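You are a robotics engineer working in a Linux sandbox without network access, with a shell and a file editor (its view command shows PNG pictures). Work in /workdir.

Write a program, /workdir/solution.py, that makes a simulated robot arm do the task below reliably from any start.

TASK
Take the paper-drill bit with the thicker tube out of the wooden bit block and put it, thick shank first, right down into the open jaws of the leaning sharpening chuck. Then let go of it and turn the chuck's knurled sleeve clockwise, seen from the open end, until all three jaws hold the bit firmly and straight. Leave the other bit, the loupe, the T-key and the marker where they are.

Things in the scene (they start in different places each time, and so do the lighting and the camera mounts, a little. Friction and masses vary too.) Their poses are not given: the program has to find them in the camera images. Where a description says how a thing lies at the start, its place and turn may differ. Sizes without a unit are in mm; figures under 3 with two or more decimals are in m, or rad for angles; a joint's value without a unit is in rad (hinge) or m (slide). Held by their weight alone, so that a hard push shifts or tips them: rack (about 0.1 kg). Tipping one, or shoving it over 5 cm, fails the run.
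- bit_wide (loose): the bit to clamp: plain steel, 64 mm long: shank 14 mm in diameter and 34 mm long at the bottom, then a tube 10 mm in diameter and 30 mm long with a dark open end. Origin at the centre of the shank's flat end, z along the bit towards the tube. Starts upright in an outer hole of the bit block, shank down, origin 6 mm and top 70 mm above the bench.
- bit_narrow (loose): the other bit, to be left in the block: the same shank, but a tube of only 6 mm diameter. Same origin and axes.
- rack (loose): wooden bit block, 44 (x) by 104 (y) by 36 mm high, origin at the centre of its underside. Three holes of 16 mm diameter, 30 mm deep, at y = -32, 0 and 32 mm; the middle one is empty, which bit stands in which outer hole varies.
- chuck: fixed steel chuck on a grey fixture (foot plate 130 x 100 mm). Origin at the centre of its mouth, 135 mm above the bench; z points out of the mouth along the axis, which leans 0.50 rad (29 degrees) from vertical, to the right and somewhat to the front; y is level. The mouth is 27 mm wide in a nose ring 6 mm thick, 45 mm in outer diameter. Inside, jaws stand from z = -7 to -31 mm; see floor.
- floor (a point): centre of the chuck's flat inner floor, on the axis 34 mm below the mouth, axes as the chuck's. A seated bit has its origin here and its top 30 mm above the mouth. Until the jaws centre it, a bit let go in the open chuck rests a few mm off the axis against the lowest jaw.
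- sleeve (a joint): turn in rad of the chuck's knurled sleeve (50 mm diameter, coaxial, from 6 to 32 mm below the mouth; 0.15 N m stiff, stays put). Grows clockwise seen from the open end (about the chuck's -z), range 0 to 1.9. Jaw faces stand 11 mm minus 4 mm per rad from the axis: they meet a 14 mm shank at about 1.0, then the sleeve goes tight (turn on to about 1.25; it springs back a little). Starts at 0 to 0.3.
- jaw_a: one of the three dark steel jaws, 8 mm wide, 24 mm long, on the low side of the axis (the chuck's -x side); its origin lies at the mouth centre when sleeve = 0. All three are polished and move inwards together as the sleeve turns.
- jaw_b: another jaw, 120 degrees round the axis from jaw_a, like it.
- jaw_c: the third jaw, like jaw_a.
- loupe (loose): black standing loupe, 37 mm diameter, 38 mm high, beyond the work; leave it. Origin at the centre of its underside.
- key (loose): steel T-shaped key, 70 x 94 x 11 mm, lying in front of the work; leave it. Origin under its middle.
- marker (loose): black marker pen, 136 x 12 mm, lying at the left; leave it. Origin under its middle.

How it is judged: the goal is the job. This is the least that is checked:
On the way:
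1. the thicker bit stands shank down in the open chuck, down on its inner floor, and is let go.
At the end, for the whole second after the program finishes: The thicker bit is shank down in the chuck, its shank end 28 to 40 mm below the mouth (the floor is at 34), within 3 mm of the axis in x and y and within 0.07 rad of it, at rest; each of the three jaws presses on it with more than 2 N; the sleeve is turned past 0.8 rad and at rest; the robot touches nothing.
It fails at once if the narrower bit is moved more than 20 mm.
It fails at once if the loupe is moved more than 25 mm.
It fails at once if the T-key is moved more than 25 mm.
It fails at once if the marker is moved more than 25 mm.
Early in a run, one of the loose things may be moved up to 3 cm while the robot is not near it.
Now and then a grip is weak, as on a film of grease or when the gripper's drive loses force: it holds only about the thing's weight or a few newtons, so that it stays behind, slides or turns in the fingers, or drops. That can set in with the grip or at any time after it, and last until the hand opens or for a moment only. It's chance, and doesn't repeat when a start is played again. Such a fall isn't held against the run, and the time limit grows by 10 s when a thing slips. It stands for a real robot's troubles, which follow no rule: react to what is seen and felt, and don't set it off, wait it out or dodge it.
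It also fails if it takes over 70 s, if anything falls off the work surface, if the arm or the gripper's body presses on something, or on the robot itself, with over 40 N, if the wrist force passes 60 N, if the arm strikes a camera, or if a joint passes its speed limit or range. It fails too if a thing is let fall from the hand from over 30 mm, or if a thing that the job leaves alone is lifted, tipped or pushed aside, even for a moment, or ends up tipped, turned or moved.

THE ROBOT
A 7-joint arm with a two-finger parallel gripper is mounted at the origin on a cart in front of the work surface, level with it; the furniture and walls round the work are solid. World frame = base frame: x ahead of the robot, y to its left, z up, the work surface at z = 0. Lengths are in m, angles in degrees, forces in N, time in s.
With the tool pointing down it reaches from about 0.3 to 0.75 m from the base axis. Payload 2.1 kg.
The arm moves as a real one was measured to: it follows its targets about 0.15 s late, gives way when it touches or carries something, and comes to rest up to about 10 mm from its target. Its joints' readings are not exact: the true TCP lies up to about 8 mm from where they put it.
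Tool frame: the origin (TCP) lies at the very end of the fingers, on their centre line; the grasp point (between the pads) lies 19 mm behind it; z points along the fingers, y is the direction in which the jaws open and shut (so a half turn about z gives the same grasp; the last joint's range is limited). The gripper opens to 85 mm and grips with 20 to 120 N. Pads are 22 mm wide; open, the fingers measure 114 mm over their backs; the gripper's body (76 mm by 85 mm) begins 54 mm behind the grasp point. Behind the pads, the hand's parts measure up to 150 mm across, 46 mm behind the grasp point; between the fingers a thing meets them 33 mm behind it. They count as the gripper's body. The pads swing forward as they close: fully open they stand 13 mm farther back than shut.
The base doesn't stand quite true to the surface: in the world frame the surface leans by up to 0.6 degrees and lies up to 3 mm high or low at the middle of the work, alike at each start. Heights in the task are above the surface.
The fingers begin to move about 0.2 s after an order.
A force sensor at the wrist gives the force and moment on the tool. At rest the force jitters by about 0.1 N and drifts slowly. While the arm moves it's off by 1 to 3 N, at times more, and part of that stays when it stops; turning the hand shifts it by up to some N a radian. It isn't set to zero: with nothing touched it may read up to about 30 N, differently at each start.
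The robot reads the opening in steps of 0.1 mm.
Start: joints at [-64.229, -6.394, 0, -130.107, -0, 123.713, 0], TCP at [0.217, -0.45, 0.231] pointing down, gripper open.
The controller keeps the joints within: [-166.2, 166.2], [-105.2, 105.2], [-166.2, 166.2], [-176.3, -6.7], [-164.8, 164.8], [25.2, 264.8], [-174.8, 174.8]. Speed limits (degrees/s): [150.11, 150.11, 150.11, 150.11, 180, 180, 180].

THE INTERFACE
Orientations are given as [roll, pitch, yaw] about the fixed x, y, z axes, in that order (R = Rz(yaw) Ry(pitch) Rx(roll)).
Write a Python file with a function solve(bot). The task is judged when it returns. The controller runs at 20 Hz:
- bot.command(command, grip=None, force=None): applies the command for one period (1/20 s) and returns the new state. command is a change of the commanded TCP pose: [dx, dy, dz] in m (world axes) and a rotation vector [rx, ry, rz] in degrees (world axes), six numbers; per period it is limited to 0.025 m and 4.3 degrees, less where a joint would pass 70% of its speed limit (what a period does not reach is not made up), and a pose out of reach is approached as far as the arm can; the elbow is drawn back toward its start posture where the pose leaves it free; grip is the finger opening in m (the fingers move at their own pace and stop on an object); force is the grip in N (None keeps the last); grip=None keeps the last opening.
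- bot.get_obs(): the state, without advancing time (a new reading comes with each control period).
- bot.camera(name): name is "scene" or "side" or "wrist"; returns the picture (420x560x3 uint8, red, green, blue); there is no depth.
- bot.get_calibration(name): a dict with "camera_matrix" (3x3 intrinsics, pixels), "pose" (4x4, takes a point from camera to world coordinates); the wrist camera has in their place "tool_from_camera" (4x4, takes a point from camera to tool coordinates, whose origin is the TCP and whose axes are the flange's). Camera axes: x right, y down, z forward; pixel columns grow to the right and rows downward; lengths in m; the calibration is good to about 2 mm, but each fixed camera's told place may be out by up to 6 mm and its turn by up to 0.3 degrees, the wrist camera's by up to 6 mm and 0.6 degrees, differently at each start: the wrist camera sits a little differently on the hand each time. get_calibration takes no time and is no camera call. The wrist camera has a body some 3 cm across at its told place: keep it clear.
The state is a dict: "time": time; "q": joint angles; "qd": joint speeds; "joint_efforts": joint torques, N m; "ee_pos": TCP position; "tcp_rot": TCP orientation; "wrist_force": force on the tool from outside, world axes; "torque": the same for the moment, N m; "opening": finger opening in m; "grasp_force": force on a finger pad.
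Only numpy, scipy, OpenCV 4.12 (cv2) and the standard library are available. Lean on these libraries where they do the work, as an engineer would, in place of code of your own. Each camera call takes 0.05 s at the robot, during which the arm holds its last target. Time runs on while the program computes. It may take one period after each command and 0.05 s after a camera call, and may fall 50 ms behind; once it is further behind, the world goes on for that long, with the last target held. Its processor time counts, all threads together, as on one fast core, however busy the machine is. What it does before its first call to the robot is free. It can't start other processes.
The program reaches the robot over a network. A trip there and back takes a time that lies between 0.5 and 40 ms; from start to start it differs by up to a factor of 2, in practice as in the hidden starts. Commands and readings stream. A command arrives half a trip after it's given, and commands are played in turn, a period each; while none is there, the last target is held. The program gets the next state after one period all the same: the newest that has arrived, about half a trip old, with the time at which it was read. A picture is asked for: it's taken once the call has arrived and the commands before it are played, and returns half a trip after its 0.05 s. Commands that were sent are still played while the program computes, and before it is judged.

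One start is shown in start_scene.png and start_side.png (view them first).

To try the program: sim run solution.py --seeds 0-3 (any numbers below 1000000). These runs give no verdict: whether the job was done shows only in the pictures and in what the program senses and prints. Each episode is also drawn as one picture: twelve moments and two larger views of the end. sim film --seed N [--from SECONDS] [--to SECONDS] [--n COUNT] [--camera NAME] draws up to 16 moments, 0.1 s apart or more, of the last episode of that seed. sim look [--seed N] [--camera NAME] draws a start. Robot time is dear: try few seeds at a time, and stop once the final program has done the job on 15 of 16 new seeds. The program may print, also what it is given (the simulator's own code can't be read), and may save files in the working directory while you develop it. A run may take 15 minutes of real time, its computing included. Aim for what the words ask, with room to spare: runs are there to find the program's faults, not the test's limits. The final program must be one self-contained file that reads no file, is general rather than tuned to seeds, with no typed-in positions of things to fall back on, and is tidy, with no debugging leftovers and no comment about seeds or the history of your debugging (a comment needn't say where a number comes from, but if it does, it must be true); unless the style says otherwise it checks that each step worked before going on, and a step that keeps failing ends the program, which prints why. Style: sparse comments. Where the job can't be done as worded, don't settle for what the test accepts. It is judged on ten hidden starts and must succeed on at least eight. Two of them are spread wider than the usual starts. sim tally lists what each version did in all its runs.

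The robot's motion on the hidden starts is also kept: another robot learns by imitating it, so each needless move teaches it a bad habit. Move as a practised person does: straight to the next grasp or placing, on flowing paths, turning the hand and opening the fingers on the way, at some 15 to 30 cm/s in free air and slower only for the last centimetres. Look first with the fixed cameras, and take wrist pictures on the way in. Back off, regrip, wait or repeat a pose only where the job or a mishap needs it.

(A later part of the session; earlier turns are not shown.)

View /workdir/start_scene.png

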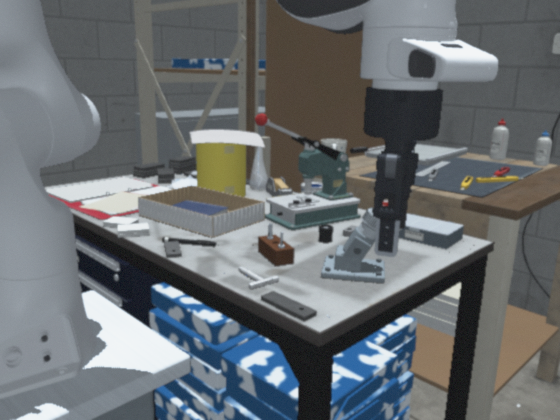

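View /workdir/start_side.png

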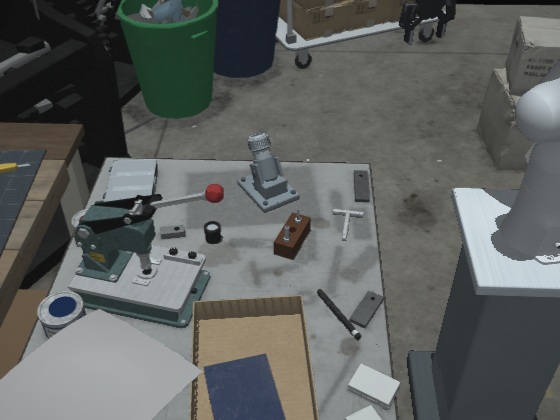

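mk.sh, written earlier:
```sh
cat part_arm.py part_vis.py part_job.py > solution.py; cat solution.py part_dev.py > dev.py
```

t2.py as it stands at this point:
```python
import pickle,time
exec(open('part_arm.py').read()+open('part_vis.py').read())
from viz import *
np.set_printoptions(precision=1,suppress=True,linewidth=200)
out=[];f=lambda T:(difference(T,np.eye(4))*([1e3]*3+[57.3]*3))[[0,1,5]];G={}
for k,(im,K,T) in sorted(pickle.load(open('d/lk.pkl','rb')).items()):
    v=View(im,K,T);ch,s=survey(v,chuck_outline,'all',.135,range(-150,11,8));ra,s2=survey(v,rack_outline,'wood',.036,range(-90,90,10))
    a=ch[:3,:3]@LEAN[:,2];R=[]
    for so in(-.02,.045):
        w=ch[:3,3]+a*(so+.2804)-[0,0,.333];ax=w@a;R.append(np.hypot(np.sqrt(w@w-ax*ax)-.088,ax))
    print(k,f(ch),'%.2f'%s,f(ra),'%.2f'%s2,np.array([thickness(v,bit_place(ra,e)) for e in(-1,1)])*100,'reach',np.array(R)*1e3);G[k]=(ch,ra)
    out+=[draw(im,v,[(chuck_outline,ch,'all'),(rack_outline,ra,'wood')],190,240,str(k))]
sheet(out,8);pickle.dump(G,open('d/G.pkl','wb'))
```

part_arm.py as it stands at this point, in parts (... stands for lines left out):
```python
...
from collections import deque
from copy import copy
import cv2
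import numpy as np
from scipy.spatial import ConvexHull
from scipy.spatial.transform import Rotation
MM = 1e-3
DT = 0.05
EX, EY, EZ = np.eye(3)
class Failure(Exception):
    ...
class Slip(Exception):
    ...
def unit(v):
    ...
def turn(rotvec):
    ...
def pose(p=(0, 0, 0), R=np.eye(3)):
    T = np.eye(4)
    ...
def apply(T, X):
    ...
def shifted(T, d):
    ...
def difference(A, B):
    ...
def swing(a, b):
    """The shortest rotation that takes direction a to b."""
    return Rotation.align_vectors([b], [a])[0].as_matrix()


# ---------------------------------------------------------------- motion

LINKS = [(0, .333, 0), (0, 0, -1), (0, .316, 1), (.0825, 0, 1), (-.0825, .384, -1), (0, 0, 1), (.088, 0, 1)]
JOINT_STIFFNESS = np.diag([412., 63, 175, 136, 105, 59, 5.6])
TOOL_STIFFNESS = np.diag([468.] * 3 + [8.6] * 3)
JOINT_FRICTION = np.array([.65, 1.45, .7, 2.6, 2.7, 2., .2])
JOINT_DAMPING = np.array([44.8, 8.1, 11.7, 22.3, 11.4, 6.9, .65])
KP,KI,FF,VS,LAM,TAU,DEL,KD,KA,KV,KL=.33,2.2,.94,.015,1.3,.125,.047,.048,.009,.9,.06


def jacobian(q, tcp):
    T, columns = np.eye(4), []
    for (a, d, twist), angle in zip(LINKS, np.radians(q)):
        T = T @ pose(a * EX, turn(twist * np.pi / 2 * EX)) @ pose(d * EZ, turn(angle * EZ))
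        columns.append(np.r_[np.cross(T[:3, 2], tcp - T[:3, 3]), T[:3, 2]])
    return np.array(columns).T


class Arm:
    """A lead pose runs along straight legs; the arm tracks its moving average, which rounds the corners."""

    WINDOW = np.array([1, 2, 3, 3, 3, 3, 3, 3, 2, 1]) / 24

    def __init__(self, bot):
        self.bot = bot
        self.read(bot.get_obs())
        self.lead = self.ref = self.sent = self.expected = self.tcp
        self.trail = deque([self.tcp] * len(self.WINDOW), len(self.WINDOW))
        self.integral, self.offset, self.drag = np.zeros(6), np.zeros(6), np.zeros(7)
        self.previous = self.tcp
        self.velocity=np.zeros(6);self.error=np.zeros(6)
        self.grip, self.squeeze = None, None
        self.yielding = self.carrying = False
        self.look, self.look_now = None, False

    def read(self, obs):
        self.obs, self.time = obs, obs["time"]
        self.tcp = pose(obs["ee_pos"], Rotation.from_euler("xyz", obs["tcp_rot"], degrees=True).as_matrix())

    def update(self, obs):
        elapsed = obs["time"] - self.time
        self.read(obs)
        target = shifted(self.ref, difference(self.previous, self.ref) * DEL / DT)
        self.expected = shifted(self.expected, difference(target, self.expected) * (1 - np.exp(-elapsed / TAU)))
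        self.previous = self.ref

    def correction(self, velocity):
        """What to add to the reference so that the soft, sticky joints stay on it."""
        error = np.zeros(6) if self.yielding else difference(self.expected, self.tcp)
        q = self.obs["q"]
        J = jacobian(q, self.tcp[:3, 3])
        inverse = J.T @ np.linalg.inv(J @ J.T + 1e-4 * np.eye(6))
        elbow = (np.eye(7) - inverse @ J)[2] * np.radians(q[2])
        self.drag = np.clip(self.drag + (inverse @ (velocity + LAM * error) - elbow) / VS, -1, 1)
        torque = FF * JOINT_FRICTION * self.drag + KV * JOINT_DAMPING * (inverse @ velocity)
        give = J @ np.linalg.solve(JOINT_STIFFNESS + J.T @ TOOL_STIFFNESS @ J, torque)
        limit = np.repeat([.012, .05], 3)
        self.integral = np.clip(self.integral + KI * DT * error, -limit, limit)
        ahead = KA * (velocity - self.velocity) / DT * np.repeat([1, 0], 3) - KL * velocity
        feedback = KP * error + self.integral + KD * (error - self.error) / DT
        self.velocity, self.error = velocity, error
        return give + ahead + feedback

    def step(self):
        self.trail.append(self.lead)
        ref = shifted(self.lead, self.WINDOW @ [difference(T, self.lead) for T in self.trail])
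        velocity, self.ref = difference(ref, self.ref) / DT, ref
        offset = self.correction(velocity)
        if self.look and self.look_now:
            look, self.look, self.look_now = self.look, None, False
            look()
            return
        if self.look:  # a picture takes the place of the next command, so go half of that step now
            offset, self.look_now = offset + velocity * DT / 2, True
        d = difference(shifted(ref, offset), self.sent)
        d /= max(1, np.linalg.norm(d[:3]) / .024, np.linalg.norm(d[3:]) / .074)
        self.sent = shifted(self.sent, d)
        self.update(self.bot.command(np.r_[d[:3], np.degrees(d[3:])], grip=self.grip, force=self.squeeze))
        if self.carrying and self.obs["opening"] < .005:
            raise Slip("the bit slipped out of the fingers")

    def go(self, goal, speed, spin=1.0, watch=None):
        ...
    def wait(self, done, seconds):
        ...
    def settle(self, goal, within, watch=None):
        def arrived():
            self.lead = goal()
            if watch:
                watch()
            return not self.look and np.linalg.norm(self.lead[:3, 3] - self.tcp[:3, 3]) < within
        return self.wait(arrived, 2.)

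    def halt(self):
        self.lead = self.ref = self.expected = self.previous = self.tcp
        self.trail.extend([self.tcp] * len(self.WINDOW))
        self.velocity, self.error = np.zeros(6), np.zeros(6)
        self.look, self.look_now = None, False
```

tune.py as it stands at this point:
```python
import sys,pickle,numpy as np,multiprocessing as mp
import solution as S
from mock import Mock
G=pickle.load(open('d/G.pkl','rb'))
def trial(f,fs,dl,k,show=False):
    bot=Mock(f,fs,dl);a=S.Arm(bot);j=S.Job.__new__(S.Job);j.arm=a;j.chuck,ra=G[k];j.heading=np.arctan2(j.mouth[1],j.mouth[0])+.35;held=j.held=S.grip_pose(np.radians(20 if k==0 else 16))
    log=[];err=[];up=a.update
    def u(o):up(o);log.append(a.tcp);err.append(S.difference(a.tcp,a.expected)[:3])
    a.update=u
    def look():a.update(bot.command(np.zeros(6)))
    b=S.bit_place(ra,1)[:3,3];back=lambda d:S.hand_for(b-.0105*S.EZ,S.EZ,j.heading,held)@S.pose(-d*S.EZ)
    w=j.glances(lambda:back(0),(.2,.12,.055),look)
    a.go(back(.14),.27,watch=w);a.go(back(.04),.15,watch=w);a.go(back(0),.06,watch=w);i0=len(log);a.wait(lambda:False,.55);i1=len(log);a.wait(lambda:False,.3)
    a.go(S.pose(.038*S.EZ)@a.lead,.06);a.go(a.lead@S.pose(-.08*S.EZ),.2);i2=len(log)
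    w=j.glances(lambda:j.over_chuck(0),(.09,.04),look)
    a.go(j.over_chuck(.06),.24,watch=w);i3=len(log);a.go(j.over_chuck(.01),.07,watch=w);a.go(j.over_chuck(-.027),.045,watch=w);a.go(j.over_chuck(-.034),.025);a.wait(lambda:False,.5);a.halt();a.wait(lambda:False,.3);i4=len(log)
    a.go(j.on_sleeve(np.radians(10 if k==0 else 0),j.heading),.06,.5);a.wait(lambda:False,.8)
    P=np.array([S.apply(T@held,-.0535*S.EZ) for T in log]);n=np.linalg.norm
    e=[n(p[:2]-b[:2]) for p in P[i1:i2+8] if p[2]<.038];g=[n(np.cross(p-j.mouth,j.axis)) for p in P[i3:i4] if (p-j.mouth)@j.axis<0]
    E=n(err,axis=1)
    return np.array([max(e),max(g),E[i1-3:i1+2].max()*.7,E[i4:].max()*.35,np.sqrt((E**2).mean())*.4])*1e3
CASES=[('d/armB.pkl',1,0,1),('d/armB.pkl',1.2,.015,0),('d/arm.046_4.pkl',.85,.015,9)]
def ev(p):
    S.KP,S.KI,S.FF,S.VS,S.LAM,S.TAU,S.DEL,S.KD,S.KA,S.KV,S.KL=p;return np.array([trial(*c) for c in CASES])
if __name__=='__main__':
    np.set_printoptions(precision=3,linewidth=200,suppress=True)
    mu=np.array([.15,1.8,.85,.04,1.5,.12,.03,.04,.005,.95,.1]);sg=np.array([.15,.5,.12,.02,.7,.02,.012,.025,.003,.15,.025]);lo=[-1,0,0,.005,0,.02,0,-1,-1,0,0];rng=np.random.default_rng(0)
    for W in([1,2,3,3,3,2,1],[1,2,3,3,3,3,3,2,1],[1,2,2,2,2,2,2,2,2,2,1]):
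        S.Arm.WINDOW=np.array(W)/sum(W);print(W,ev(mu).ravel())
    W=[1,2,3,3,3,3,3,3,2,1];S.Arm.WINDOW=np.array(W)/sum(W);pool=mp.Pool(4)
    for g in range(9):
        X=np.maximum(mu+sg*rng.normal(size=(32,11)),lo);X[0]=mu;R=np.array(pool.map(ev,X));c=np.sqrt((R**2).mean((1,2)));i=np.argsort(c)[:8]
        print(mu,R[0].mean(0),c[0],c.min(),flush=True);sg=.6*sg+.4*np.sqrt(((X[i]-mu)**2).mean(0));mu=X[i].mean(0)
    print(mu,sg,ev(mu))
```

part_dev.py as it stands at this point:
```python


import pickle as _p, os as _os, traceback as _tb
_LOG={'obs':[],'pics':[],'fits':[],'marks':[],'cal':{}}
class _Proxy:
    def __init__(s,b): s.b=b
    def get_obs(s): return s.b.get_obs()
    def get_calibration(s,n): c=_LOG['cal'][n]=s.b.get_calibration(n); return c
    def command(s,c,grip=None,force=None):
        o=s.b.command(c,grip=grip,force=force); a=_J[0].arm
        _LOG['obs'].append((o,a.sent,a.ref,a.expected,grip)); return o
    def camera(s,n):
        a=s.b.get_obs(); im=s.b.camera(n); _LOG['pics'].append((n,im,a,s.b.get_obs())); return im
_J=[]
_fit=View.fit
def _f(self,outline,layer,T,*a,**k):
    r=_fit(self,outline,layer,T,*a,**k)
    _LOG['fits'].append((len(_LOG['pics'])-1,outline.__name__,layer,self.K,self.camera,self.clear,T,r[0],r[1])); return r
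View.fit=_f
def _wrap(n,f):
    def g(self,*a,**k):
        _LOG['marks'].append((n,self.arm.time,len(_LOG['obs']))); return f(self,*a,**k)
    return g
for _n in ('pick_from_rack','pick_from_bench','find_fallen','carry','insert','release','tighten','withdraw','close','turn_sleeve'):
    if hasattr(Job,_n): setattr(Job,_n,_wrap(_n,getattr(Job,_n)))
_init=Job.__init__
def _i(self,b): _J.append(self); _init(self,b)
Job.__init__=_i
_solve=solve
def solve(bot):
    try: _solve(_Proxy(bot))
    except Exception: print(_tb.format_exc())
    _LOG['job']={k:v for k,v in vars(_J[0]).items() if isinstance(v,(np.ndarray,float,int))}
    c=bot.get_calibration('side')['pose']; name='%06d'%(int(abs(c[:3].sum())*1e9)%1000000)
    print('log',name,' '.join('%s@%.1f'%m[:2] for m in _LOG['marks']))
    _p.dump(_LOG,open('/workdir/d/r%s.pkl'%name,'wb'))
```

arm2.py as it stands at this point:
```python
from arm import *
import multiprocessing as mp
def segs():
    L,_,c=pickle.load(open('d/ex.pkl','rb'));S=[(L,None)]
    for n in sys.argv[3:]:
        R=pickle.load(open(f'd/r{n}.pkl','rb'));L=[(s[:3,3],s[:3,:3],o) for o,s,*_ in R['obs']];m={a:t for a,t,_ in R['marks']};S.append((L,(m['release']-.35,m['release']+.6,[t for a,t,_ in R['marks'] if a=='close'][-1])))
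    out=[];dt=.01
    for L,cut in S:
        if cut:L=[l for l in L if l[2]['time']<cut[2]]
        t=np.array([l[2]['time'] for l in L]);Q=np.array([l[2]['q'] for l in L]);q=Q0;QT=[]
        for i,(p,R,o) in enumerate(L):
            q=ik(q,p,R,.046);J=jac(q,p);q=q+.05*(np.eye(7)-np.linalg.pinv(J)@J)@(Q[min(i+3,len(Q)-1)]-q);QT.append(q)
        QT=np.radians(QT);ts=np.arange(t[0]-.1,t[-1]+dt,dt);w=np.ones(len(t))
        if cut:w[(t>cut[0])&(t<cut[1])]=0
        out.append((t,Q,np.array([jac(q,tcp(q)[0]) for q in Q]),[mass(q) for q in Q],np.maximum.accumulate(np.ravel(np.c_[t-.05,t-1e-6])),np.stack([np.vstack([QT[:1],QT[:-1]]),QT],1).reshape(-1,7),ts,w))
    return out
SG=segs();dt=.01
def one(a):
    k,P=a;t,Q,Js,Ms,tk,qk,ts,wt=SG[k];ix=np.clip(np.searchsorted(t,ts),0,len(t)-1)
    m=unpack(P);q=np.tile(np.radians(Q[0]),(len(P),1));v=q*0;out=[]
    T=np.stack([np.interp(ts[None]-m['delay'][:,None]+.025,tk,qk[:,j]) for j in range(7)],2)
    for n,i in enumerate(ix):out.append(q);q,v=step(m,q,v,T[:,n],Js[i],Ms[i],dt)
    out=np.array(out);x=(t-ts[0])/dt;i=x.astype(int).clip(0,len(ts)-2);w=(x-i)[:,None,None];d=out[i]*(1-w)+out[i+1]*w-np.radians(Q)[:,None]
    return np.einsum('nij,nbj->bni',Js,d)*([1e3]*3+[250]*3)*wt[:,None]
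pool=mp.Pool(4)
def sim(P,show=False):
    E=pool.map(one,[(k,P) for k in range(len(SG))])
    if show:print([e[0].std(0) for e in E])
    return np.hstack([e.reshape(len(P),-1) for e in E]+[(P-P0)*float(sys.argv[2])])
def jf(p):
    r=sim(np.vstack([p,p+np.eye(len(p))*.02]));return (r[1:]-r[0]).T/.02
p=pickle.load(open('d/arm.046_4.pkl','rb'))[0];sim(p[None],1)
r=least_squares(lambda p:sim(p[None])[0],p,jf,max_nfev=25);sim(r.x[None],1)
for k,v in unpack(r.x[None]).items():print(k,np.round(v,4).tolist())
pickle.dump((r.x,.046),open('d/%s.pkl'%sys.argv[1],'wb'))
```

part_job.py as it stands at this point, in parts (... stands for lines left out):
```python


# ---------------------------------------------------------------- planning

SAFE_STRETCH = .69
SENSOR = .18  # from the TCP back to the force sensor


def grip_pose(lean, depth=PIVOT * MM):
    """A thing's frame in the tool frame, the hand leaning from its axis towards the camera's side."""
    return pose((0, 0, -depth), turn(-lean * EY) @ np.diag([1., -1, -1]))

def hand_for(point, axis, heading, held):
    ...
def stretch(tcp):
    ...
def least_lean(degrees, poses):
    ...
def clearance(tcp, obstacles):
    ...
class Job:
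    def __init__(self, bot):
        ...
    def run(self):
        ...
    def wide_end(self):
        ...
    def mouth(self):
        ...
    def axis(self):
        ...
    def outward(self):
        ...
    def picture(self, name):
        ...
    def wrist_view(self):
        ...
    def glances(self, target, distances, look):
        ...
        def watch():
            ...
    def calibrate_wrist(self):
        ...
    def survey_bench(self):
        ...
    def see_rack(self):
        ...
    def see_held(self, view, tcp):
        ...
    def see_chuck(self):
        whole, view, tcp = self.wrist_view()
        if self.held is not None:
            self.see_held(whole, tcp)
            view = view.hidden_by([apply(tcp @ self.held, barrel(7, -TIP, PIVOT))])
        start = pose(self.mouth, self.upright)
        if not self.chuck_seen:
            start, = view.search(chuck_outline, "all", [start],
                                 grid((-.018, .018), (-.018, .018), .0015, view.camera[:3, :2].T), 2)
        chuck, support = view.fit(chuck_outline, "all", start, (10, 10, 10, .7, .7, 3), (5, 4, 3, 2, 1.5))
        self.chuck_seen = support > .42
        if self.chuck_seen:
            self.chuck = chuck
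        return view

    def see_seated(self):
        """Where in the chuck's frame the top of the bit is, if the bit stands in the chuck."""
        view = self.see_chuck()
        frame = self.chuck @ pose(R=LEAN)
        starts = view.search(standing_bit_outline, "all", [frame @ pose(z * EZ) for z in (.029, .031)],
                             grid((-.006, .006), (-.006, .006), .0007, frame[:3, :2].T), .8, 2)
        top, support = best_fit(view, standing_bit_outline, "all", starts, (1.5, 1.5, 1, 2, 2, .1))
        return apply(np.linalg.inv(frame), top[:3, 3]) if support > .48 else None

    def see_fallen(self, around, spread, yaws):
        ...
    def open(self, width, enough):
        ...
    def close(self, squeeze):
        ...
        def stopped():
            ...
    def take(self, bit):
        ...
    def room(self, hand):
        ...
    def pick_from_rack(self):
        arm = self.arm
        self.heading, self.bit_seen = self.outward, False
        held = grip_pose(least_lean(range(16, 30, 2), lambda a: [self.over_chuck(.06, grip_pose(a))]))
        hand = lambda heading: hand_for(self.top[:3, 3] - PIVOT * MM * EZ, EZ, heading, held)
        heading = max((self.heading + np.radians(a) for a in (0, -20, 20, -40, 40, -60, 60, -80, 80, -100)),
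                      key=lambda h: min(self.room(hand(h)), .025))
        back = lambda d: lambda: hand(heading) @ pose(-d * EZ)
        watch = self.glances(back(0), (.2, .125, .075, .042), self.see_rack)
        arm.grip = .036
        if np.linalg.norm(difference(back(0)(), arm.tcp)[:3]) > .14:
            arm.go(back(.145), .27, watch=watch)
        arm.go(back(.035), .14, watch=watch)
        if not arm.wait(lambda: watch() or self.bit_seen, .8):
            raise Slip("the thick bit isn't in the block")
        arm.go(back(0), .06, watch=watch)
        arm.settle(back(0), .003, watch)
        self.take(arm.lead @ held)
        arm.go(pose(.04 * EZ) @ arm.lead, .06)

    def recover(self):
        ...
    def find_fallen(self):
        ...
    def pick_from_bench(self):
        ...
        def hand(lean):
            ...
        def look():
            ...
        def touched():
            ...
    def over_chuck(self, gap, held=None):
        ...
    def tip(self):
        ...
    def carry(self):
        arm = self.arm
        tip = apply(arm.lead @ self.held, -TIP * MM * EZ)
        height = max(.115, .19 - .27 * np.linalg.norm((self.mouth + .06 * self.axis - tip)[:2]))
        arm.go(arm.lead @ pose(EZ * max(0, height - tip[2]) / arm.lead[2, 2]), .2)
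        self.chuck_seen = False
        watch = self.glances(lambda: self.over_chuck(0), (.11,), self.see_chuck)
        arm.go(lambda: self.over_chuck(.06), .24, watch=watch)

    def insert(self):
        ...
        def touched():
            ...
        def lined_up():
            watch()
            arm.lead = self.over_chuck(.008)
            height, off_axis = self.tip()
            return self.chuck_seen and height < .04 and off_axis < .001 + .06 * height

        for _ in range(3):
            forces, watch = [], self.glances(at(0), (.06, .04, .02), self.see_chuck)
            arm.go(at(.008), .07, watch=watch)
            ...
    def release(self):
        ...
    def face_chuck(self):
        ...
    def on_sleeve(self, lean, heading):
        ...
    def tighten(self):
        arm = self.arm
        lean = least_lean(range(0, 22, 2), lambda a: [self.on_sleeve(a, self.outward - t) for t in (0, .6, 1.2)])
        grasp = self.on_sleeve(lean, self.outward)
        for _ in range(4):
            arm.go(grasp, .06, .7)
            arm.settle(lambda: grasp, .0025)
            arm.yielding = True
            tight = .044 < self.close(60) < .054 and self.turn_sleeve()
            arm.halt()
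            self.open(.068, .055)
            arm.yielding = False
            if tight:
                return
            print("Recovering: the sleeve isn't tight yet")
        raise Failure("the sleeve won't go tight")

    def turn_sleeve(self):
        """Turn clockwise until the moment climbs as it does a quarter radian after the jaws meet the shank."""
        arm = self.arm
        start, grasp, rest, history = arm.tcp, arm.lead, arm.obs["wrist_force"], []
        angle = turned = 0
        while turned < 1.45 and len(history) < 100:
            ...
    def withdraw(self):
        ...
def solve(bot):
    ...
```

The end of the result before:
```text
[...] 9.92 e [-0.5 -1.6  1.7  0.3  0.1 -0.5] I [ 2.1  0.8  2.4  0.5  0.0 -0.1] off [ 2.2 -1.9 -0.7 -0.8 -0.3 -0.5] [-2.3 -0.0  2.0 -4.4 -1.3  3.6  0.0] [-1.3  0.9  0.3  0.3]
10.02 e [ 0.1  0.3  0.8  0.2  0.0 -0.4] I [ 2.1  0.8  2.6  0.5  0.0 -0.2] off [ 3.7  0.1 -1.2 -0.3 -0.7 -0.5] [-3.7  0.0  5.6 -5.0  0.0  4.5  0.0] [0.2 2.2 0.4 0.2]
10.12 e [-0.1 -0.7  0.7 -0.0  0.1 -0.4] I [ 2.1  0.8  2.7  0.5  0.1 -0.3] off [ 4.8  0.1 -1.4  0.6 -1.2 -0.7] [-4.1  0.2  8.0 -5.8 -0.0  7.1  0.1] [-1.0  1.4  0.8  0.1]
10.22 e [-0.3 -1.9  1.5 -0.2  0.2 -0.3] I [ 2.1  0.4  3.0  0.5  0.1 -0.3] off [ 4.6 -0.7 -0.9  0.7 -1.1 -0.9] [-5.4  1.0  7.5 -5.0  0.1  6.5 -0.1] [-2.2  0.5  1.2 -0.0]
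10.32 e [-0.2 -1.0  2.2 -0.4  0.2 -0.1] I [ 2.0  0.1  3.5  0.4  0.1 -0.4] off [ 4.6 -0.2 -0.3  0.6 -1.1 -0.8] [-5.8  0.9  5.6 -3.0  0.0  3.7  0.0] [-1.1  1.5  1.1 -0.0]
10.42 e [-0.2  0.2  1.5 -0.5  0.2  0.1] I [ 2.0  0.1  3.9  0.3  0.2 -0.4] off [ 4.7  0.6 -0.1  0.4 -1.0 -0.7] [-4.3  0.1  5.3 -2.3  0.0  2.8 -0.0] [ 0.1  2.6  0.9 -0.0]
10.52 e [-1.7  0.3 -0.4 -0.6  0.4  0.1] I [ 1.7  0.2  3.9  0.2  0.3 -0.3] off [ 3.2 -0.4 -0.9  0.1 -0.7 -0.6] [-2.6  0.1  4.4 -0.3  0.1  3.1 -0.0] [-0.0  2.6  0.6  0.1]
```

```bash
cd /workdir; python3 - <<'E'
s=open('part_arm.py').read()
s=s.replace("[412., 63, 175, 136, 105, 59, 5.6]","[520., 85, 190, 130, 140, 65, 4]").replace("[468.] * 3 + [8.6] * 3","[430.] * 3 + [6.] * 3").replace("[.65, 1.45, .7, 2.6, 2.7, 2., .2]","[1.2, 1.65, .7, 1.9, 2.9, 2.1, .13]").replace("[44.8, 8.1, 11.7, 22.3, 11.4, 6.9, .65]","[59., 12, 16, 24, 16, 7.5, .5]")
s=s.replace("KV,KL=.33,2.2,.94,.015,1.3,.125,.047,.048,.009,.9,.06","KV,KL,KR,KIR=.33,2.2,.94,.015,1.3,.125,.047,.048,.009,.9,.06,.33,2.2")
s=s.replace("KI * DT * error","np.repeat([KI,KIR],3) * DT * error").replace("KP * error + self.integral +","np.repeat([KP,KR],3) * error + self.integral +").replace("[.012, .05]","[.02, .06]")
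open('part_arm.py','w').write(s)
s=open('tune.py').read()
s=s.replace("20 if k==0","22 if k in(0,8)").replace("10 if k==0","10 if k in(0,8)").replace("j.over_chuck(.06),.24","j.over_chuck(.065),.22").replace("j.over_chuck(.01),.07","j.over_chuck(.01),.06").replace("max(e),max(g),","max(e)*.8,max(g)*1.4,")
s=s.replace("CASES=[('d/armB.pkl',1,0,1),('d/armB.pkl',1.2,.015,0),('d/arm.046_4.pkl',.85,.015,9)]","CASES=[('d/armB.pkl',1,0,1),('d/arm656712.pkl',1,0,6),('d/arm111579.pkl',1,.01,8),('d/arm098301.pkl',1,0,9),('d/arm081488.pkl',.85,.01,5)]")
s=s.replace("S.KL=p","S.KL,S.KR,S.KIR=p")
a=s.index("    mu=np.array");b=s.index("    for g in range")
s=s[:a]+"    mu=np.array([.33,2.2,.94,.02,1.3,.125,.047,.048,.009,.9,.06,.33,2.2]);sg=np.array([.1,.5,.12,.015,.7,.015,.012,.02,.003,.12,.02,.2,.8]);lo=[-1,0,0,.005,0,.02,0,-1,-1,0,0,-1,.3];rng=np.random.default_rng(1);print(ev(mu));pool=mp.Pool(4)\n"+s[b:].replace("(32,11)","(32,13)").replace("range(9)","range(11)")
open('tune.py','w').write(s)
s=open('part_dev.py').read()
s=s.replace("_LOG['obs'].append((o,a.sent,a.ref,a.expected,grip)); return o","_LOG['obs'].append([o,a.sent,a.ref,a.expected,grip]); return o")
s+='''
_up=Arm.update
def _u(self,o):
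    _up(self,o)
    if _LOG['obs'] and _LOG['obs'][-1][0] is o: _LOG['obs'][-1][3]=self.expected
Arm.update=_u
'''
open('part_dev.py','w').write(s)
E
sh mk.sh; time OMP_NUM_THREADS=1 python3 tune.py
```

```text
[[1.152 1.89  0.728 1.04  0.737]
 [0.63  0.972 0.517 1.4   0.74 ]
 [0.891 0.776 0.407 1.304 0.713]
 [0.966 1.392 0.705 1.469 0.773]
 [0.882 2.393 0.85  1.2   0.735]]
[0.33  2.2   0.94  0.02  1.3   0.125 0.047 0.048 0.009 0.9   0.06  0.33  2.2  ] [0.904 1.484 0.641 1.283 0.74 ] 1.1003248772415484 1.093018010715534
[0.365 2.125 0.914 0.014 1.302 0.119 0.041 0.051 0.008 0.917 0.053 0.268 1.958] [0.949 1.476 0.621 1.278 0.7  ] 1.0793894574664253 1.0793894574664253
[0.346 2.321 0.907 0.019 1.306 0.118 0.04  0.056 0.008 0.926 0.049 0.272 1.719] [0.93  1.469 0.639 1.266 0.712] 1.085259690959398 1.085259690959398
[0.373 2.424 0.887 0.019 1.201 0.118 0.039 0.055 0.009 0.917 0.049 0.221 1.692] [0.985 1.48  0.621 1.257 0.696] 1.1031630272869068 1.0898557883299336
[0.388 2.469 0.885 0.024 1.396 0.113 0.044 0.05  0.009 0.94  0.048 0.259 1.653] [0.986 1.442 0.623 1.234 0.732] 1.0905830281366515 1.0905830281366515
[0.357 2.311 0.937 0.031 1.499 0.111 0.043 0.051 0.01  0.931 0.048 0.231 1.908] [1.006 1.401 0.638 1.21  0.751] 1.0868299913128723 1.0796538981323462
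[0.371 2.309 0.938 0.027 1.434 0.111 0.041 0.052 0.01  0.923 0.046 0.185 1.706] [1.004 1.441 0.615 1.195 0.736] 1.0837485071483666 1.0667430206930286
[0.346 2.292 0.937 0.028 1.483 0.109 0.041 0.055 0.011 0.927 0.043 0.142 1.796] [1.01  1.421 0.637 1.176 0.753] 1.082211188664633 1.0560548262497373
[0.338 2.282 0.909 0.025 1.553 0.11  0.04  0.06  0.011 0.901 0.044 0.139 1.997] [0.983 1.441 0.619 1.143 0.725] 1.0765740069143195 1.024074488562114
[0.387 2.364 0.904 0.023 1.503 0.108 0.04  0.057 0.012 0.916 0.039 0.05  2.087] [1.014 1.358 0.604 1.094 0.777] 1.0482422112374052 1.0023007760429126
[0.384 2.607 0.917 0.021 1.687 0.108 0.042 0.06  0.012 0.901 0.038 0.084 2.205] [1.005 1.287 0.622 1.063 0.8  ] 1.0144284477431094 1.0144284477431094
[0.382 2.54  0.904 0.019 1.73  0.106 0.045 0.057 0.012 0.932 0.041 0.111 2.24 ] [0.044 0.249 0.031 0.01  0.29  0.005 0.005 0.008 0.001 0.064 0.006 0.096 0.291] [[1.195 1.457 0.704 0.889 0.813]
 [0.69  0.899 0.53  1.206 0.828]
 [0.941 0.905 0.273 1.096 0.807]
 [1.303 1.134 0.895 1.261 0.831]
 [0.876 2.073 0.826 0.97  0.76 ]]

real	27m35.290s
user	105m21.441s
sys	0m2.159s
```

```bash
cd /workdir; cat > t6.py <<'E'
import sys
src=open('arm2.py').read().split("pool=mp.Pool")[0].replace("q=ik(q,p,R,.046);","q=IK(q,p,R,*(L[i-1][:2] if i else tcp(Q0)));").replace("SG=segs();","");exec(src)
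p=pickle.load(open('d/armB.pkl','rb'))[0]
def mk(mode,lam,it):
    def IK(q,p,R,p0,R0):
        if mode=='rel':
            a,B=tcp(q);p,R=a+p-p0,R@R0.T@B
        for i in range(it):
            a,B=tcp(q);J=jac(q,a);Ji=J.T@np.linalg.inv(J@J.T+lam**2*np.eye(6))
            q=q+np.degrees(Ji@np.r_[p-a,Rot.from_matrix(R@B.T).as_rotvec()])
            if i==0:q=q+.046*(np.eye(7)-Ji@J)@((Q0-q)*[0,0,1,0,0,0,0])
        return q
    return IK
for a in[('abs',0,3),('abs',.05,1),('rel',0,1),('rel',.01,1),('rel',.03,1),('rel',.05,1),('rel',.05,3)]:
    IK=mk(*a);SG=segs();print(a,[one((k,p[None]))[0].std(0) for k in range(len(SG))])
E
OMP_NUM_THREADS=1 python3 t6.py x 1 111579 656712 098301
```

```text
('abs', 0, 3) [array([1.33, 0.78, 0.95, 0.89, 0.88, 0.37]), array([3.24, 4.35, 1.78, 2.65, 1.86, 0.93]), array([1.98, 3.04, 1.5 , 2.03, 1.41, 0.89]), array([1.57, 1.76, 1.75, 1.65, 1.47, 0.75])]
('abs', 0.05, 1) [array([1.37, 0.85, 0.97, 0.88, 0.89, 0.37]), array([3.12, 4.23, 1.71, 2.56, 1.84, 0.97]), array([1.79, 2.99, 1.43, 2.02, 1.41, 0.88]), array([1.42, 1.66, 1.73, 1.64, 1.45, 0.76])]
('rel', 0, 1) [array([4.12, 2.27, 0.87, 1.41, 1.03, 0.43]), array([5.39, 3.55, 2.  , 3.27, 1.71, 0.99]), array([5.56, 3.45, 1.72, 3.21, 1.38, 0.78]), array([5.52, 2.6 , 2.41, 1.53, 1.23, 1.55])]
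('rel', 0.01, 1) [array([4.33, 2.16, 0.86, 1.41, 1.04, 0.41]), array([5.77, 3.23, 1.92, 3.2 , 1.69, 0.95]), array([5.85, 3.26, 1.66, 3.15, 1.37, 0.78]), array([5.74, 2.5 , 2.38, 1.5 , 1.22, 1.61])]
('rel', 0.03, 1) [array([5.97, 1.53, 1.08, 1.4 , 1.2 , 0.33]), array([8.12, 2.63, 2.91, 2.63, 1.6 , 1.09]), array([8.04, 2.36, 2.25, 2.73, 1.38, 0.77]), array([7.67, 2.4 , 2.86, 1.33, 1.16, 1.64])]
('rel', 0.05, 1) [array([9.09, 2.53, 2.1 , 1.42, 1.55, 0.32]), array([11.46,  5.78,  5.48,  2.07,  1.48,  1.23]), array([11.94,  3.69,  4.86,  2.11,  1.44,  0.84]), array([11.61,  4.36,  5.31,  1.24,  1.17,  1.52])]
('rel', 0.05, 3) [array([1.34, 0.78, 0.95, 0.89, 0.88, 0.37]), array([2.99, 4.71, 2.11, 2.7 , 1.82, 0.97]), array([1.85, 2.99, 1.51, 2.02, 1.4 , 0.89]), array([1.52, 1.74, 1.76, 1.65, 1.46, 0.77])]
```

```bash
cd /workdir; python3 - <<'E'
def sub(s,a,b):
    assert s.count(a)==1,(a,s.count(a));return s.replace(a,b)
def span(s,a,b,new):
    i=s.index(a);j=s.index(b,i);return s[:i]+new+s[j:]
s=open('part_arm.py').read()
s=span(s,"KP,KI,FF","def jacobian",'''LAG, DELAY = .11, .043
P_GAIN, I_GAIN, D_GAIN = np.repeat([.36, .18], 3), np.repeat([2.4, 2.], 3), .055


''')
s=sub(s,"JOINT_STIFFNESS = ","# An effective model of the arm's give, fitted to its logged motion.\nJOINT_STIFFNESS = ")
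s=sub(s,"[1.2, 1.65, .7, 1.9, 2.9, 2.1, .13]","[1.1, 1.5, .63, 1.7, 2.6, 1.9, .12]")
s=sub(s,"[59., 12, 16, 24, 16, 7.5, .5]","[54., 11, 14.7, 22, 14.7, 6.9, .46]")
s=span(s,"    def __init__(self, bot):","    def step(self):",'''    def __init__(self, bot):
        self.bot = bot
        self.read(bot.get_obs())
        self.sent = self.tcp
        self.integral, self.drag = np.zeros(6), np.zeros(7)
        self.grip = self.squeeze = None
        self.yielding = self.carrying = False
        self.halt()

    def halt(self):
        self.lead = self.ref = self.previous = self.expected = self.tcp
        self.trail = deque([self.tcp] * len(self.WINDOW), len(self.WINDOW))
        self.velocity, self.error = np.zeros(6), np.zeros(6)
        self.look, self.look_now = None, False

    def read(self, obs):
        self.obs, self.time = obs, obs["time"]
        self.tcp = pose(obs["ee_pos"], Rotation.from_euler("xyz", obs["tcp_rot"], degrees=True).as_matrix())

    def update(self, obs):
        elapsed = obs["time"] - self.time
        self.read(obs)
        delayed = shifted(self.ref, difference(self.previous, self.ref) * DELAY / DT)
        self.expected = shifted(self.expected, difference(delayed, self.expected) * (1 - np.exp(-elapsed / LAG)))
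        self.previous = self.ref

    def correction(self, velocity):
        """What to add to the reference so that the soft, sticky joints stay on it."""
        error = np.zeros(6) if self.yielding else difference(self.expected, self.tcp)
        q = self.obs["q"]
        J = jacobian(q, self.tcp[:3, 3])
        inverse = J.T @ np.linalg.inv(J @ J.T + 1e-4 * np.eye(6))
        elbow = (np.eye(7) - inverse @ J)[2] * np.radians(q[2])
        self.drag = np.clip(self.drag + 40 * (inverse @ (velocity + 1.4 * error) - elbow), -1, 1)
        torque = JOINT_FRICTION * self.drag + JOINT_DAMPING * (inverse @ velocity)
        give = J @ np.linalg.solve(JOINT_STIFFNESS + J.T @ TOOL_STIFFNESS @ J, torque)
        inertia = .011 * (velocity - self.velocity) / DT * np.repeat([1, 0], 3)
        limit = np.repeat([.02, .06], 3)
        self.integral = np.clip(self.integral + I_GAIN * DT * error, -limit, limit)
        feedback = P_GAIN * error + self.integral + D_GAIN * (error - self.error) / DT
        self.velocity, self.error = velocity, error
        return give + inertia - .045 * velocity + feedback

''')
s=s[:s.rindex("    def halt(self):")].rstrip()+"\n"
open('part_arm.py','w').write(s)

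s=open('part_job.py').read()
s=span(s,"        start = pose(self.mouth, self.upright)\n","    def see_seated",'''        else:
            view = view.hidden_by([apply(self.chuck @ pose(R=LEAN), barrel(6, -10, 30))])
        start, sigma = pose(self.mouth, self.upright), (10, 10, 10, .7, .7, 3)
        chuck, support = view.fit(chuck_outline, "all", start, sigma, (4, 3, 2, 1.5)) if self.chuck_seen else (None, 0)
        if support < .62:
            start, = view.search(chuck_outline, "all", [start],
                                 grid((-.018, .018), (-.018, .018), .0015, view.camera[:3, :2].T), 2)
            chuck, support = max((chuck, support), view.fit(chuck_outline, "all", start, sigma, (4, 3, 2, 1.5)),
                                 key=lambda f: f[1])
        if support > (.55 if self.chuck_seen else .42):
            self.chuck, self.chuck_seen = chuck, True
        return unmasked

''')
s=sub(s,"        whole, view, tcp = self.wrist_view()\n        if self.held is not None:\n            self.see_held(whole, tcp)\n            view = view.hidden_by([apply(tcp @ self.held, barrel(7, -TIP, PIVOT))])\n        else:\n            view = view.hidden_by([apply(self.chuck @ pose(R=LEAN), barrel(6, -10, 30))])\n",
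'''        whole, past_hand, tcp = self.wrist_view()
        if self.held is not None:
            self.see_held(whole, tcp)
            bit = apply(tcp @ self.held, barrel(7, -TIP, PIVOT))
        else:
            bit = apply(self.chuck @ pose(R=LEAN), barrel(6, -10, 30))
        view = past_hand.hidden_by([bit])
''')
s=sub(s,"return unmasked","return past_hand")
s=sub(s,"key=lambda h: min(self.room(hand(h)), .025))","key=lambda h: min(self.room(hand(h)), .025) + min(stretch(hand(h) @ pose(-.1 * EZ)), SAFE_FOLD) / 4)")
s=sub(s,"SAFE_STRETCH = .69\n","SAFE_STRETCH, SAFE_FOLD = .69, .26\n")
s=sub(s,"self.over_chuck(.06, grip_pose(a))","self.over_chuck(STANDOFF, grip_pose(a))")
s=sub(s,"self.mouth + .06 * self.axis - tip","self.mouth + STANDOFF * self.axis - tip")
s=sub(s,"self.over_chuck(.06), .24","self.over_chuck(STANDOFF), .23")
s=sub(s,"arm.go(at(.008), .07,","arm.go(at(.008), .065,")
s=sub(s,"SENSOR = ","STANDOFF = .068\nSENSOR = ")
open('part_job.py','w').write(s)
E
sh mk.sh
cat > f_stay.py <<'E'

# fault: the bit stays behind at the first lift; the sleeve grip slides at the first turn; first entry is 6 mm off
_c=_Proxy.command; _S={'z':None,'turn':0,'ins':0}
def _cmd(s,c,grip=None,force=None):
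    j=_J[0]; a=j.arm; fake=None
    if a.carrying and _S['z'] is None: _S['z']=a.tcp[2,3]
    if _S['z'] and a.carrying:
        if a.tcp[2,3]<_S['z']+.022: grip=.0125
        else: _S['z']=0
    n=[m[0] for m in _LOG['marks']]
    if n.count('turn_sleeve')==1 and n[-1]=='turn_sleeve' and grip==0: grip=.053
    return _c(s,c,grip,force)
_Proxy.command=_cmd
_oc=Job.over_chuck
def _o(self,gap,held=None):
    T=_oc(self,gap,held)
    if held is None and not _S['ins']:
        T=pose(self.chuck[:3,:3]@LEAN[:,0]*.006)@T
    return T
Job.over_chuck=_o
_h=Arm.halt
def _hh(self):
    if _LOG['marks'] and _LOG['marks'][-1][0]=='insert': _S['ins']=1
    _h(self)
Arm.halt=_hh
E
cat > f_drop.py <<'E'

# fault: the bit falls out early in the first carry
_c=_Proxy.command; _S={'t':None}
def _cmd(s,c,grip=None,force=None):
    a=_J[0].arm; t=[m[1] for m in _LOG['marks'] if m[0]=='carry']
    if t and .75<a.time-t[0]<1.0: grip=.016
    return _c(s,c,grip,force)
_Proxy.command=_cmd
E
cat dev.py f_stay.py > test_a.py; cat dev.py f_drop.py > test_b.py; sim run test_a.py --seeds 19; sim run test_b.py --seeds 4
```

```text
seed 19: ran (30.22 s, 1.29 s of it while the program computed)
  peaks (forces smoothed over 0.04 s; joint_speed as a share of its limit): {'wrist_N': 12.43, 'joint_speed': 0.32}
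  printed:
    Recovering: the bit slipped out of the fingers
    tip (np.float64(-0.011686215663214787), np.float64(0.007693471926107603)) 15.35
    Recovering: the bit stopped short of the chuck's floor
    tip (np.float64(-0.03451021651569286), np.float64(0.0005022610332036816)) 18.6917
    Recovering: the sleeve isn't tight yet
    turned 1.056584532583842 0.6687998968622998
    final [-0.00041345  0.00025147  0.03124384]
    Done: the bit is clamped.
    log 488408 pick_from_rack@0.1 close@5.4 carry@6.5 pick_from_rack@7.6 close@8.8 carry@9.9 insert@11.5 release@18.7 tighten@18.9 close@19.8 turn_sleeve@20.2 close@25.2 turn_sleeve@25.6 withdraw@27.9
seed 19 drawn, picture: /workdir/pics/film_14_19.png
1 run
seed 4: ran (12.56 s, 1.98 s of it while the program computed)
  peaks (forces smoothed over 0.04 s; joint_speed as a share of its limit): {'wrist_N': 8.05, 'joint_speed': 0.39}
  printed:
    Recovering: the bit slipped out of the fingers
    Stopped: the bit has fallen too close to the chuck to be picked up
    log 806819 pick_from_rack@0.1 close@5.1 carry@6.2 pick_from_bench@7.9 find_fallen@7.9
seed 4 drawn, picture: /workdir/pics/film_15_4.png
1 run
```

View /workdir/pics/film_15_4.png

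```bash
cd /workdir; python3 rv.py 488408 12.5 15.6 2;python3 rv.py 488408 19.8 25.8 6; python3 rv.py 806819 | tail -2; sim tally | tail -3
```

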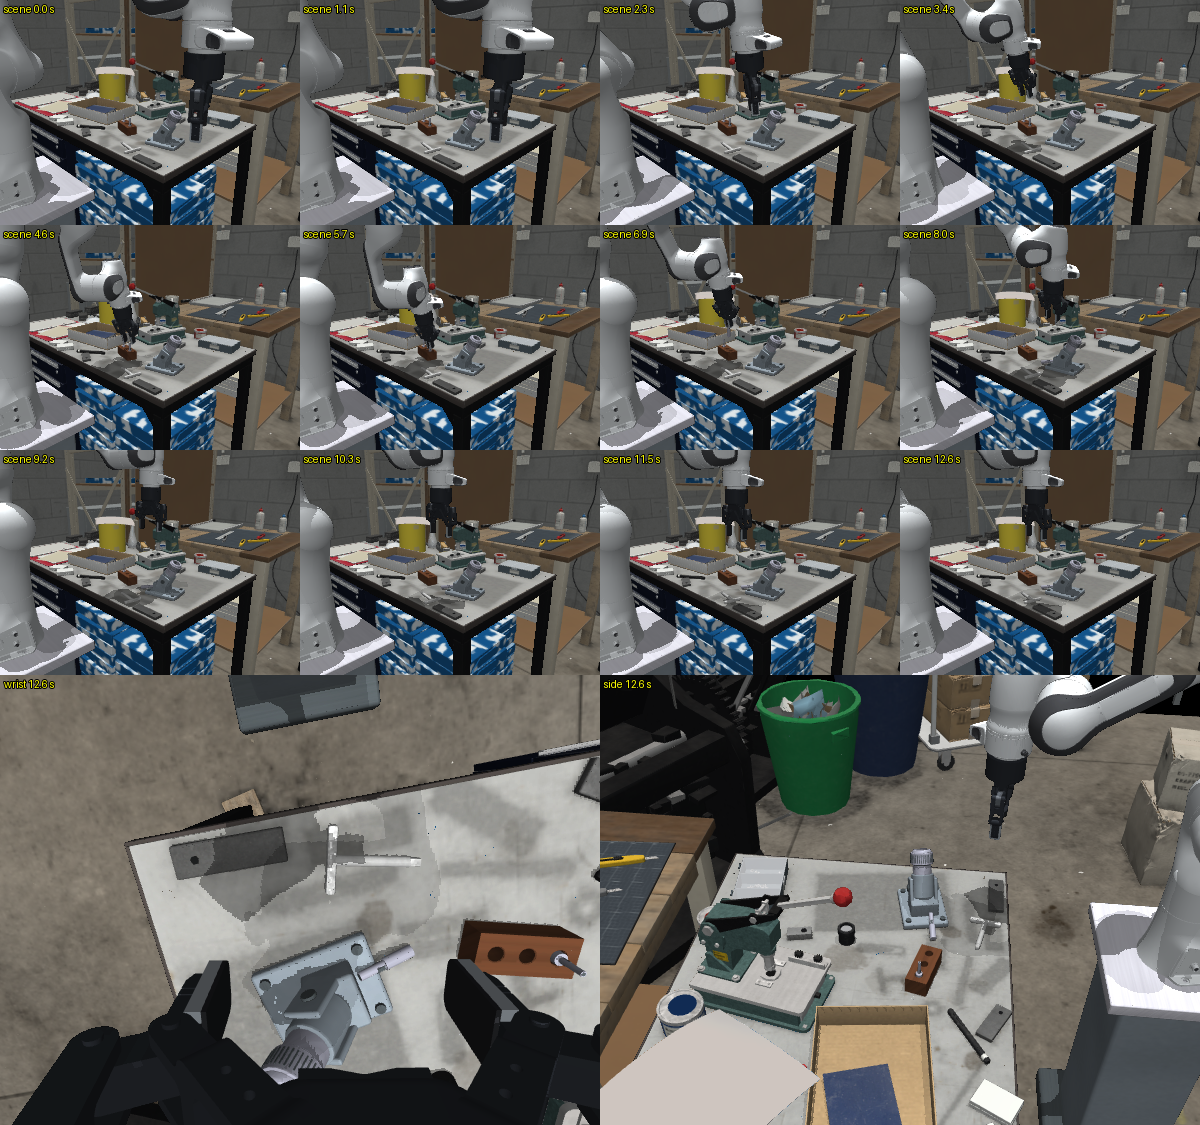

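```text
12.50 [ 569.7 -136.1  193.3] h65.4 err [ 0.4  2.6 -0.8 -0.2 -0.2 -0.0] F [-0.1  0.2 -0.7] Fa -0.7 M -0.14 q7 -46.0 op 9.4 gf 9
12.60 [ 567.2 -136.4  189.5] h61.7 err [-0.8 -0.5  0.5 -0.1 -0.1 -0.2] F [-1.0 -0.8 -0.9] Fa -0.7 M -0.16 q7 -46.1 op 9.4 gf 9
12.70 [ 566.9 -132.8  187.0] h57.9 err [-0.2  0.4  1.8  0.1 -0.2 -0.0] F [-0.6 -0.9 -0.6] Fa -0.3 M -0.15 q7 -46.1 op 9.4 gf 9
12.85 [ 567.6 -126.3  183.2] h52.0 err [ 1.5  3.8  1.4  0.1 -0.2  0.2] F [ 0.1  0.7 -1.0] Fa -1.2 M -0.12 q7 -45.6 op 9.4 gf 9
12.95 [ 566.6 -127.2  181.9] h51.0 err [ 0.8  1.7  0.9 -0.0 -0.1  0.2] F [-0.2  0.2 -1.0] Fa -1.0 M -0.12 q7 -45.4 op 9.4 gf 9
13.05 [ 566.0 -129.3  181.7] h51.6 err [ 0.2 -1.0  1.0 -0.0 -0.1  0.0] F [-0.7 -0.4 -0.7] Fa -0.6 M -0.15 q7 -45.4 op 9.4 gf 9
13.15 [ 566.3 -128.2  181.9] h51.3 err [ 0.5 -0.2  1.2  0.1 -0.1  0.1] F [-0.3  0.1 -1.0] Fa -1.0 M -0.13 q7 -45.4 op 9.4 gf 9
13.25 [ 567.1 -126.2  181.8] h50.6 err [ 1.3  1.6  1.2  0.1 -0.1  0.2] F [-0.3  0.4 -0.4] Fa -0.6 M -0.11 q7 -45.2 op 9.4 gf 9
13.35 [ 567.2 -127.0  181.7] h50.8 err [ 1.3  0.8  1.0 -0.1 -0.1  0.1] F [-0.4  0.4 -0.7] Fa -0.9 M -0.12 q7 -45.1 op 9.4 gf 9
13.45 [ 566.6 -128.9  181.6] h51.5 err [ 0.7 -1.2  1.0 -0.0 -0.1 -0.1] F [-0.4 -0.5 -0.5] Fa -0.3 M -0.14 q7 -45.1 op 9.4 gf 9
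13.55 [ 566.5 -128.7  181.6] h51.3 err [ 0.6 -1.0  0.9  0.1 -0.1 -0.0] F [-0.7 -0.7 -0.8] Fa -0.5 M -0.14 q7 -45.1 op 9.4 gf 9
13.65 [ 566.8 -127.1  181.5] h50.6 err [ 0.9  0.6  0.8  0.1 -0.1  0.1] F [-0.3  0.2 -0.7] Fa -0.7 M -0.12 q7 -45.0 op 9.4 gf 9
13.75 [ 566.9 -126.9  181.3] h50.5 err [ 1.0  0.8  0.7 -0.0 -0.0  0.1] F [-0.5  0.3 -0.8] Fa -0.9 M -0.11 q7 -44.8 op 9.4 gf 9
13.85 [ 566.4 -128.3  181.3] h50.9 err [ 0.6 -0.6  0.6 -0.0 -0.0 -0.0] F [-0.3 -0.1 -0.7] Fa -0.6 M -0.14 q7 -44.8 op 9.4 gf 9
13.95 [ 566.3 -128.7  181.3] h51.0 err [ 0.4 -1.0  0.6  0.0 -0.0 -0.0] F [-0.5 -0.1 -0.7] Fa -0.7 M -0.13 q7 -44.8 op 9.4 gf 9
14.05 [ 566.5 -127.5  181.3] h50.6 err [ 0.6  0.1  0.6  0.1 -0.0  0.1] F [-0.3  0.0 -0.9] Fa -0.8 M -0.12 q7 -44.8 op 9.4 gf 9
14.15 [ 566.7 -127.0  181.2] h50.3 err [ 0.8  0.6  0.5  0.0 -0.0  0.1] F [-0.2  0.2 -0.7] Fa -0.7 M -0.12 q7 -44.7 op 9.4 gf 9
14.25 [ 566.5 -128.0  181.1] h50.6 err [ 0.6 -0.3  0.4 -0.0 -0.0  0.0] F [-0.2  0.0 -0.6] Fa -0.6 M -0.13 q7 -44.7 op 9.4 gf 9
14.35 [ 566.2 -128.6  181.1] h50.8 err [ 0.3 -1.0  0.4  0.0 -0.0 -0.1] F [-0.4 -0.4 -0.5] Fa -0.4 M -0.15 q7 -44.7 op 9.4 gf 9
14.45 [ 566.2 -128.1  181.0] h50.5 err [ 0.3 -0.4  0.3  0.1 -0.0 -0.0] F [-0.5 -0.3 -0.6] Fa -0.4 M -0.13 q7 -44.7 op 9.4 gf 9
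14.55 [ 566.4 -127.4  180.9] h50.1 err [ 0.5  0.3  0.2  0.1 -0.1  0.0] F [-0.4  0.1 -0.7] Fa -0.8 M -0.11 q7 -44.7 op 9.4 gf 9
14.65 [ 566.4 -127.6  180.8] h50.2 err [ 0.6  0.0  0.2  0.1 -0.1 -0.0] F [-0.6 -0.0 -0.6] Fa -0.7 M -0.13 q7 -44.7 op 9.4 gf 9
14.75 [ 566.0 -127.9  180.3] h49.8 err [ 0.3 -0.5  0.1  0.2 -0.1 -0.1] F [-0.7 -0.3 -0.5] Fa -0.5 M -0.13 q7 -44.7 op 9.4 gf 9
14.85 [ 565.5 -127.2  178.6] h47.8 err [ 0.0 -0.3 -0.4  0.2 -0.1 -0.1] F [-0.6 -0.3 -0.5] Fa -0.4 M -0.13 q7 -44.7 op 9.4 gf 9
14.95 [ 564.5 -125.7  175.6] h44.4 err [-0.4  0.1 -1.1  0.1 -0.0 -0.2] F [-0.4  0.3 -0.2] Fa -0.4 M -0.12 q7 -44.7 op 9.4 gf 9
15.05 [ 563.2 -124.4  172.2] h40.5 err [-0.8 -0.1 -1.3  0.1  0.0 -0.2] F [-0.2  0.0 -0.1] Fa -0.2 M -0.13 q7 -44.7 op 9.4 gf 9
15.15 [ 561.6 -122.8  168.1] h35.9 err [-1.5 -0.4 -1.5  0.0  0.1 -0.2] F [-0.1 -0.3  0.4] Fa 0.4 M -0.13 q7 -44.8 op 9.4 gf 9
15.25 [ 560.5 -121.2  164.4] h31.7 err [-1.5 -0.8 -1.0 -0.1  0.1 -0.2] F [-0.4 -0.6  1.3] Fa 1.3 M -0.11 q7 -44.9 op 9.4 gf 11
15.35 [ 561.2 -121.0  162.7] h30.3 err [ 0.3 -2.6  1.6 -0.4 -0.1 -0.3] F [ 0.2 -2.3  5.5] Fa 5.9 M -0.06 q7 -44.9 op 9.4 gf 14
15.45 [ 562.1 -120.8  162.5] h30.2 err [ 0.8  0.2 -0.3 -0.1 -0.2 -0.0] F [ 1.1 -2.5  7.6] Fa 8.0 M -0.03 q7 -45.0 op 9.7 gf 10
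15.55 [ 562.4 -121.6  163.1] h31.2 err [ 1.0 -0.4 -0.2 -0.0 -0.3 -0.1] F [-0.2  0.6  1.3] Fa 0.9 M -0.01 q7 -45.0 op 9.7 gf 6
20.04 [545.4 -95.3 121.8] h-19.9 err [ 0.2  0.2 -1.1  0.5 -0.0 -0.0] F [-0.3 -0.2 -0.0] Fa 0.0 M 0.04 q7 -36.3 op 62.2 gf 0
20.34 [545.4 -95.0 122.7] h-19.3 err [ 0.2  0.5 -0.1  0.7 -0.1 -0.0] F [ 0.7  0.8 -1.5] Fa -1.5 M 0.15 q7 -36.3 op 47.1 gf 73
20.64 [545.7 -95.2 122.9] h-19.0 err [ 0.5  0.3  0.1  1.0 -0.7  1.3] F [-0.6  0.2  0.2] Fa -0.1 M 0.06 q7 -33.2 op 52.9 gf 0
20.94 [544.0 -95.8 122.2] h-19.7 err [-1.2 -0.3 -0.6  1.2 -1.0  2.7] F [-0.8  0.1  0.6] Fa 0.3 M 0.08 q7 -21.4 op 53.1 gf 0
21.24 [543.5 -95.8 121.1] h-20.8 err [-1.7 -0.3 -1.7  1.0 -0.9  2.9] F [-0.2  0.6 -0.0] Fa -0.3 M 0.09 q7 -6.5 op 53.1 gf 0
21.54 [543.4 -95.5 121.3] h-20.8 err [-1.8  0.1 -1.5  0.9 -0.6  2.2] F [-0.7  1.2  0.4] Fa -0.3 M 0.12 q7 7.3 op 53.1 gf 0
21.84 [543.5 -95.3 121.5] h-20.6 err [-1.7  0.2 -1.3  0.8 -0.4  1.6] F [0.1 0.9 0.2] Fa -0.2 M 0.11 q7 17.3 op 53.1 gf 1
22.14 [543.5 -95.8 121.3] h-20.6 err [-1.7 -0.3 -1.5  0.7 -0.4  1.5] F [0.6 0.5 0.1] Fa 0.0 M 0.09 q7 25.9 op 53.1 gf 0
22.44 [543.2 -97.0 121.1] h-20.4 err [-2.0 -1.5 -1.7  0.6 -0.3  1.5] F [0.4 0.4 0.4] Fa 0.3 M 0.11 q7 34.5 op 53.1 gf 0
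22.74 [543.5 -96.2 121.1] h-20.7 err [-1.7 -0.7 -1.7  0.6 -0.3  1.5] F [ 1.0  0.9 -0.2] Fa -0.4 M 0.11 q7 43.0 op 53.1 gf 0
23.04 [543.5 -96.1 121.1] h-20.7 err [-0.0  0.0  0.0 -0.5  1.0 -2.1] F [ 1.7 -0.5 -0.8] Fa -0.1 M 0.03 q7 48.2 op 53.1 gf 1
23.34 [542.7 -96.4 121.1] h-20.7 err [-0.8 -0.4  0.1 -0.1  0.4 -0.7] F [0.1 0.1 0.0] Fa -0.0 M 0.08 q7 45.7 op 68.0 gf 0
23.64 [542.7 -96.7 120.5] h-21.1 err [-1.0 -0.7 -0.7 -0.7  0.9 -1.1] F [-0.1 -0.5 -0.7] Fa -0.4 M 0.08 q7 39.4 op 68.0 gf 0
23.94 [543.2 -97.2 121.3] h-20.1 err [-0.8 -1.3 -0.1 -0.5  0.6 -0.8] F [-0.1 -0.5  0.5] Fa 0.7 M 0.10 q7 27.9 op 68.0 gf 0
24.24 [544.1 -96.6 122.3] h-19.3 err [-0.1 -0.7  0.6 -0.3  0.3 -0.4] F [-0.1  0.1 -0.0] Fa -0.1 M 0.11 q7 15.9 op 68.0 gf 0
24.54 [544.5 -95.8 122.4] h-19.4 err [ 0.1 -0.0  0.5 -0.1  0.1 -0.1] F [ 0.1  0.2 -0.5] Fa -0.5 M 0.10 q7 3.9 op 68.0 gf 0
24.84 [544.6 -95.9 122.7] h-19.1 err [-0.0 -0.2  0.5 -0.0 -0.0 -0.0] F [-0.4 -0.1 -0.0] Fa -0.0 M 0.09 q7 -7.9 op 68.0 gf 0
25.14 [544.8 -95.7 122.9] h-19.0 err [-0.1 -0.1  0.4 -0.0 -0.1  0.0] F [-0.3  0.0 -0.0] Fa -0.1 M 0.08 q7 -19.7 op 68.0 gf 0
25.44 [545.0 -95.2 123.3] h-18.7 err [-0.1  0.4  0.7  0.3 -0.4  0.5] F [-0.4  0.6 -0.6] Fa -0.9 M 0.06 q7 -30.9 op 62.2 gf 0
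25.74 [544.8 -95.8 123.9] h-18.0 err [-0.4 -0.3  1.2  0.8 -1.0  1.4] F [ 0.4 -0.8 -1.2] Fa -0.7 M -0.11 q7 -36.2 op 47.1 gf 71
9.01 bit_outline            [  -3.0 -103.2  227.6   74.1  -62.5   78.1] 0.56
10.66 bit_outline            [127.6 -62.3 237.5  44.6 -79.5  46.7] 0.66
version 6, test_a.py: 1 runs, on seeds 19; peak wrist force 12 N, highest fall 0 mm, largest shift of a thing to be left alone 1 mm
version 7, test_b.py: 1 runs, on seeds 4; peak wrist force 8 N, highest fall 101 mm, largest shift of a thing to be left alone 3 mm
The program as it stands hasn't run.
```

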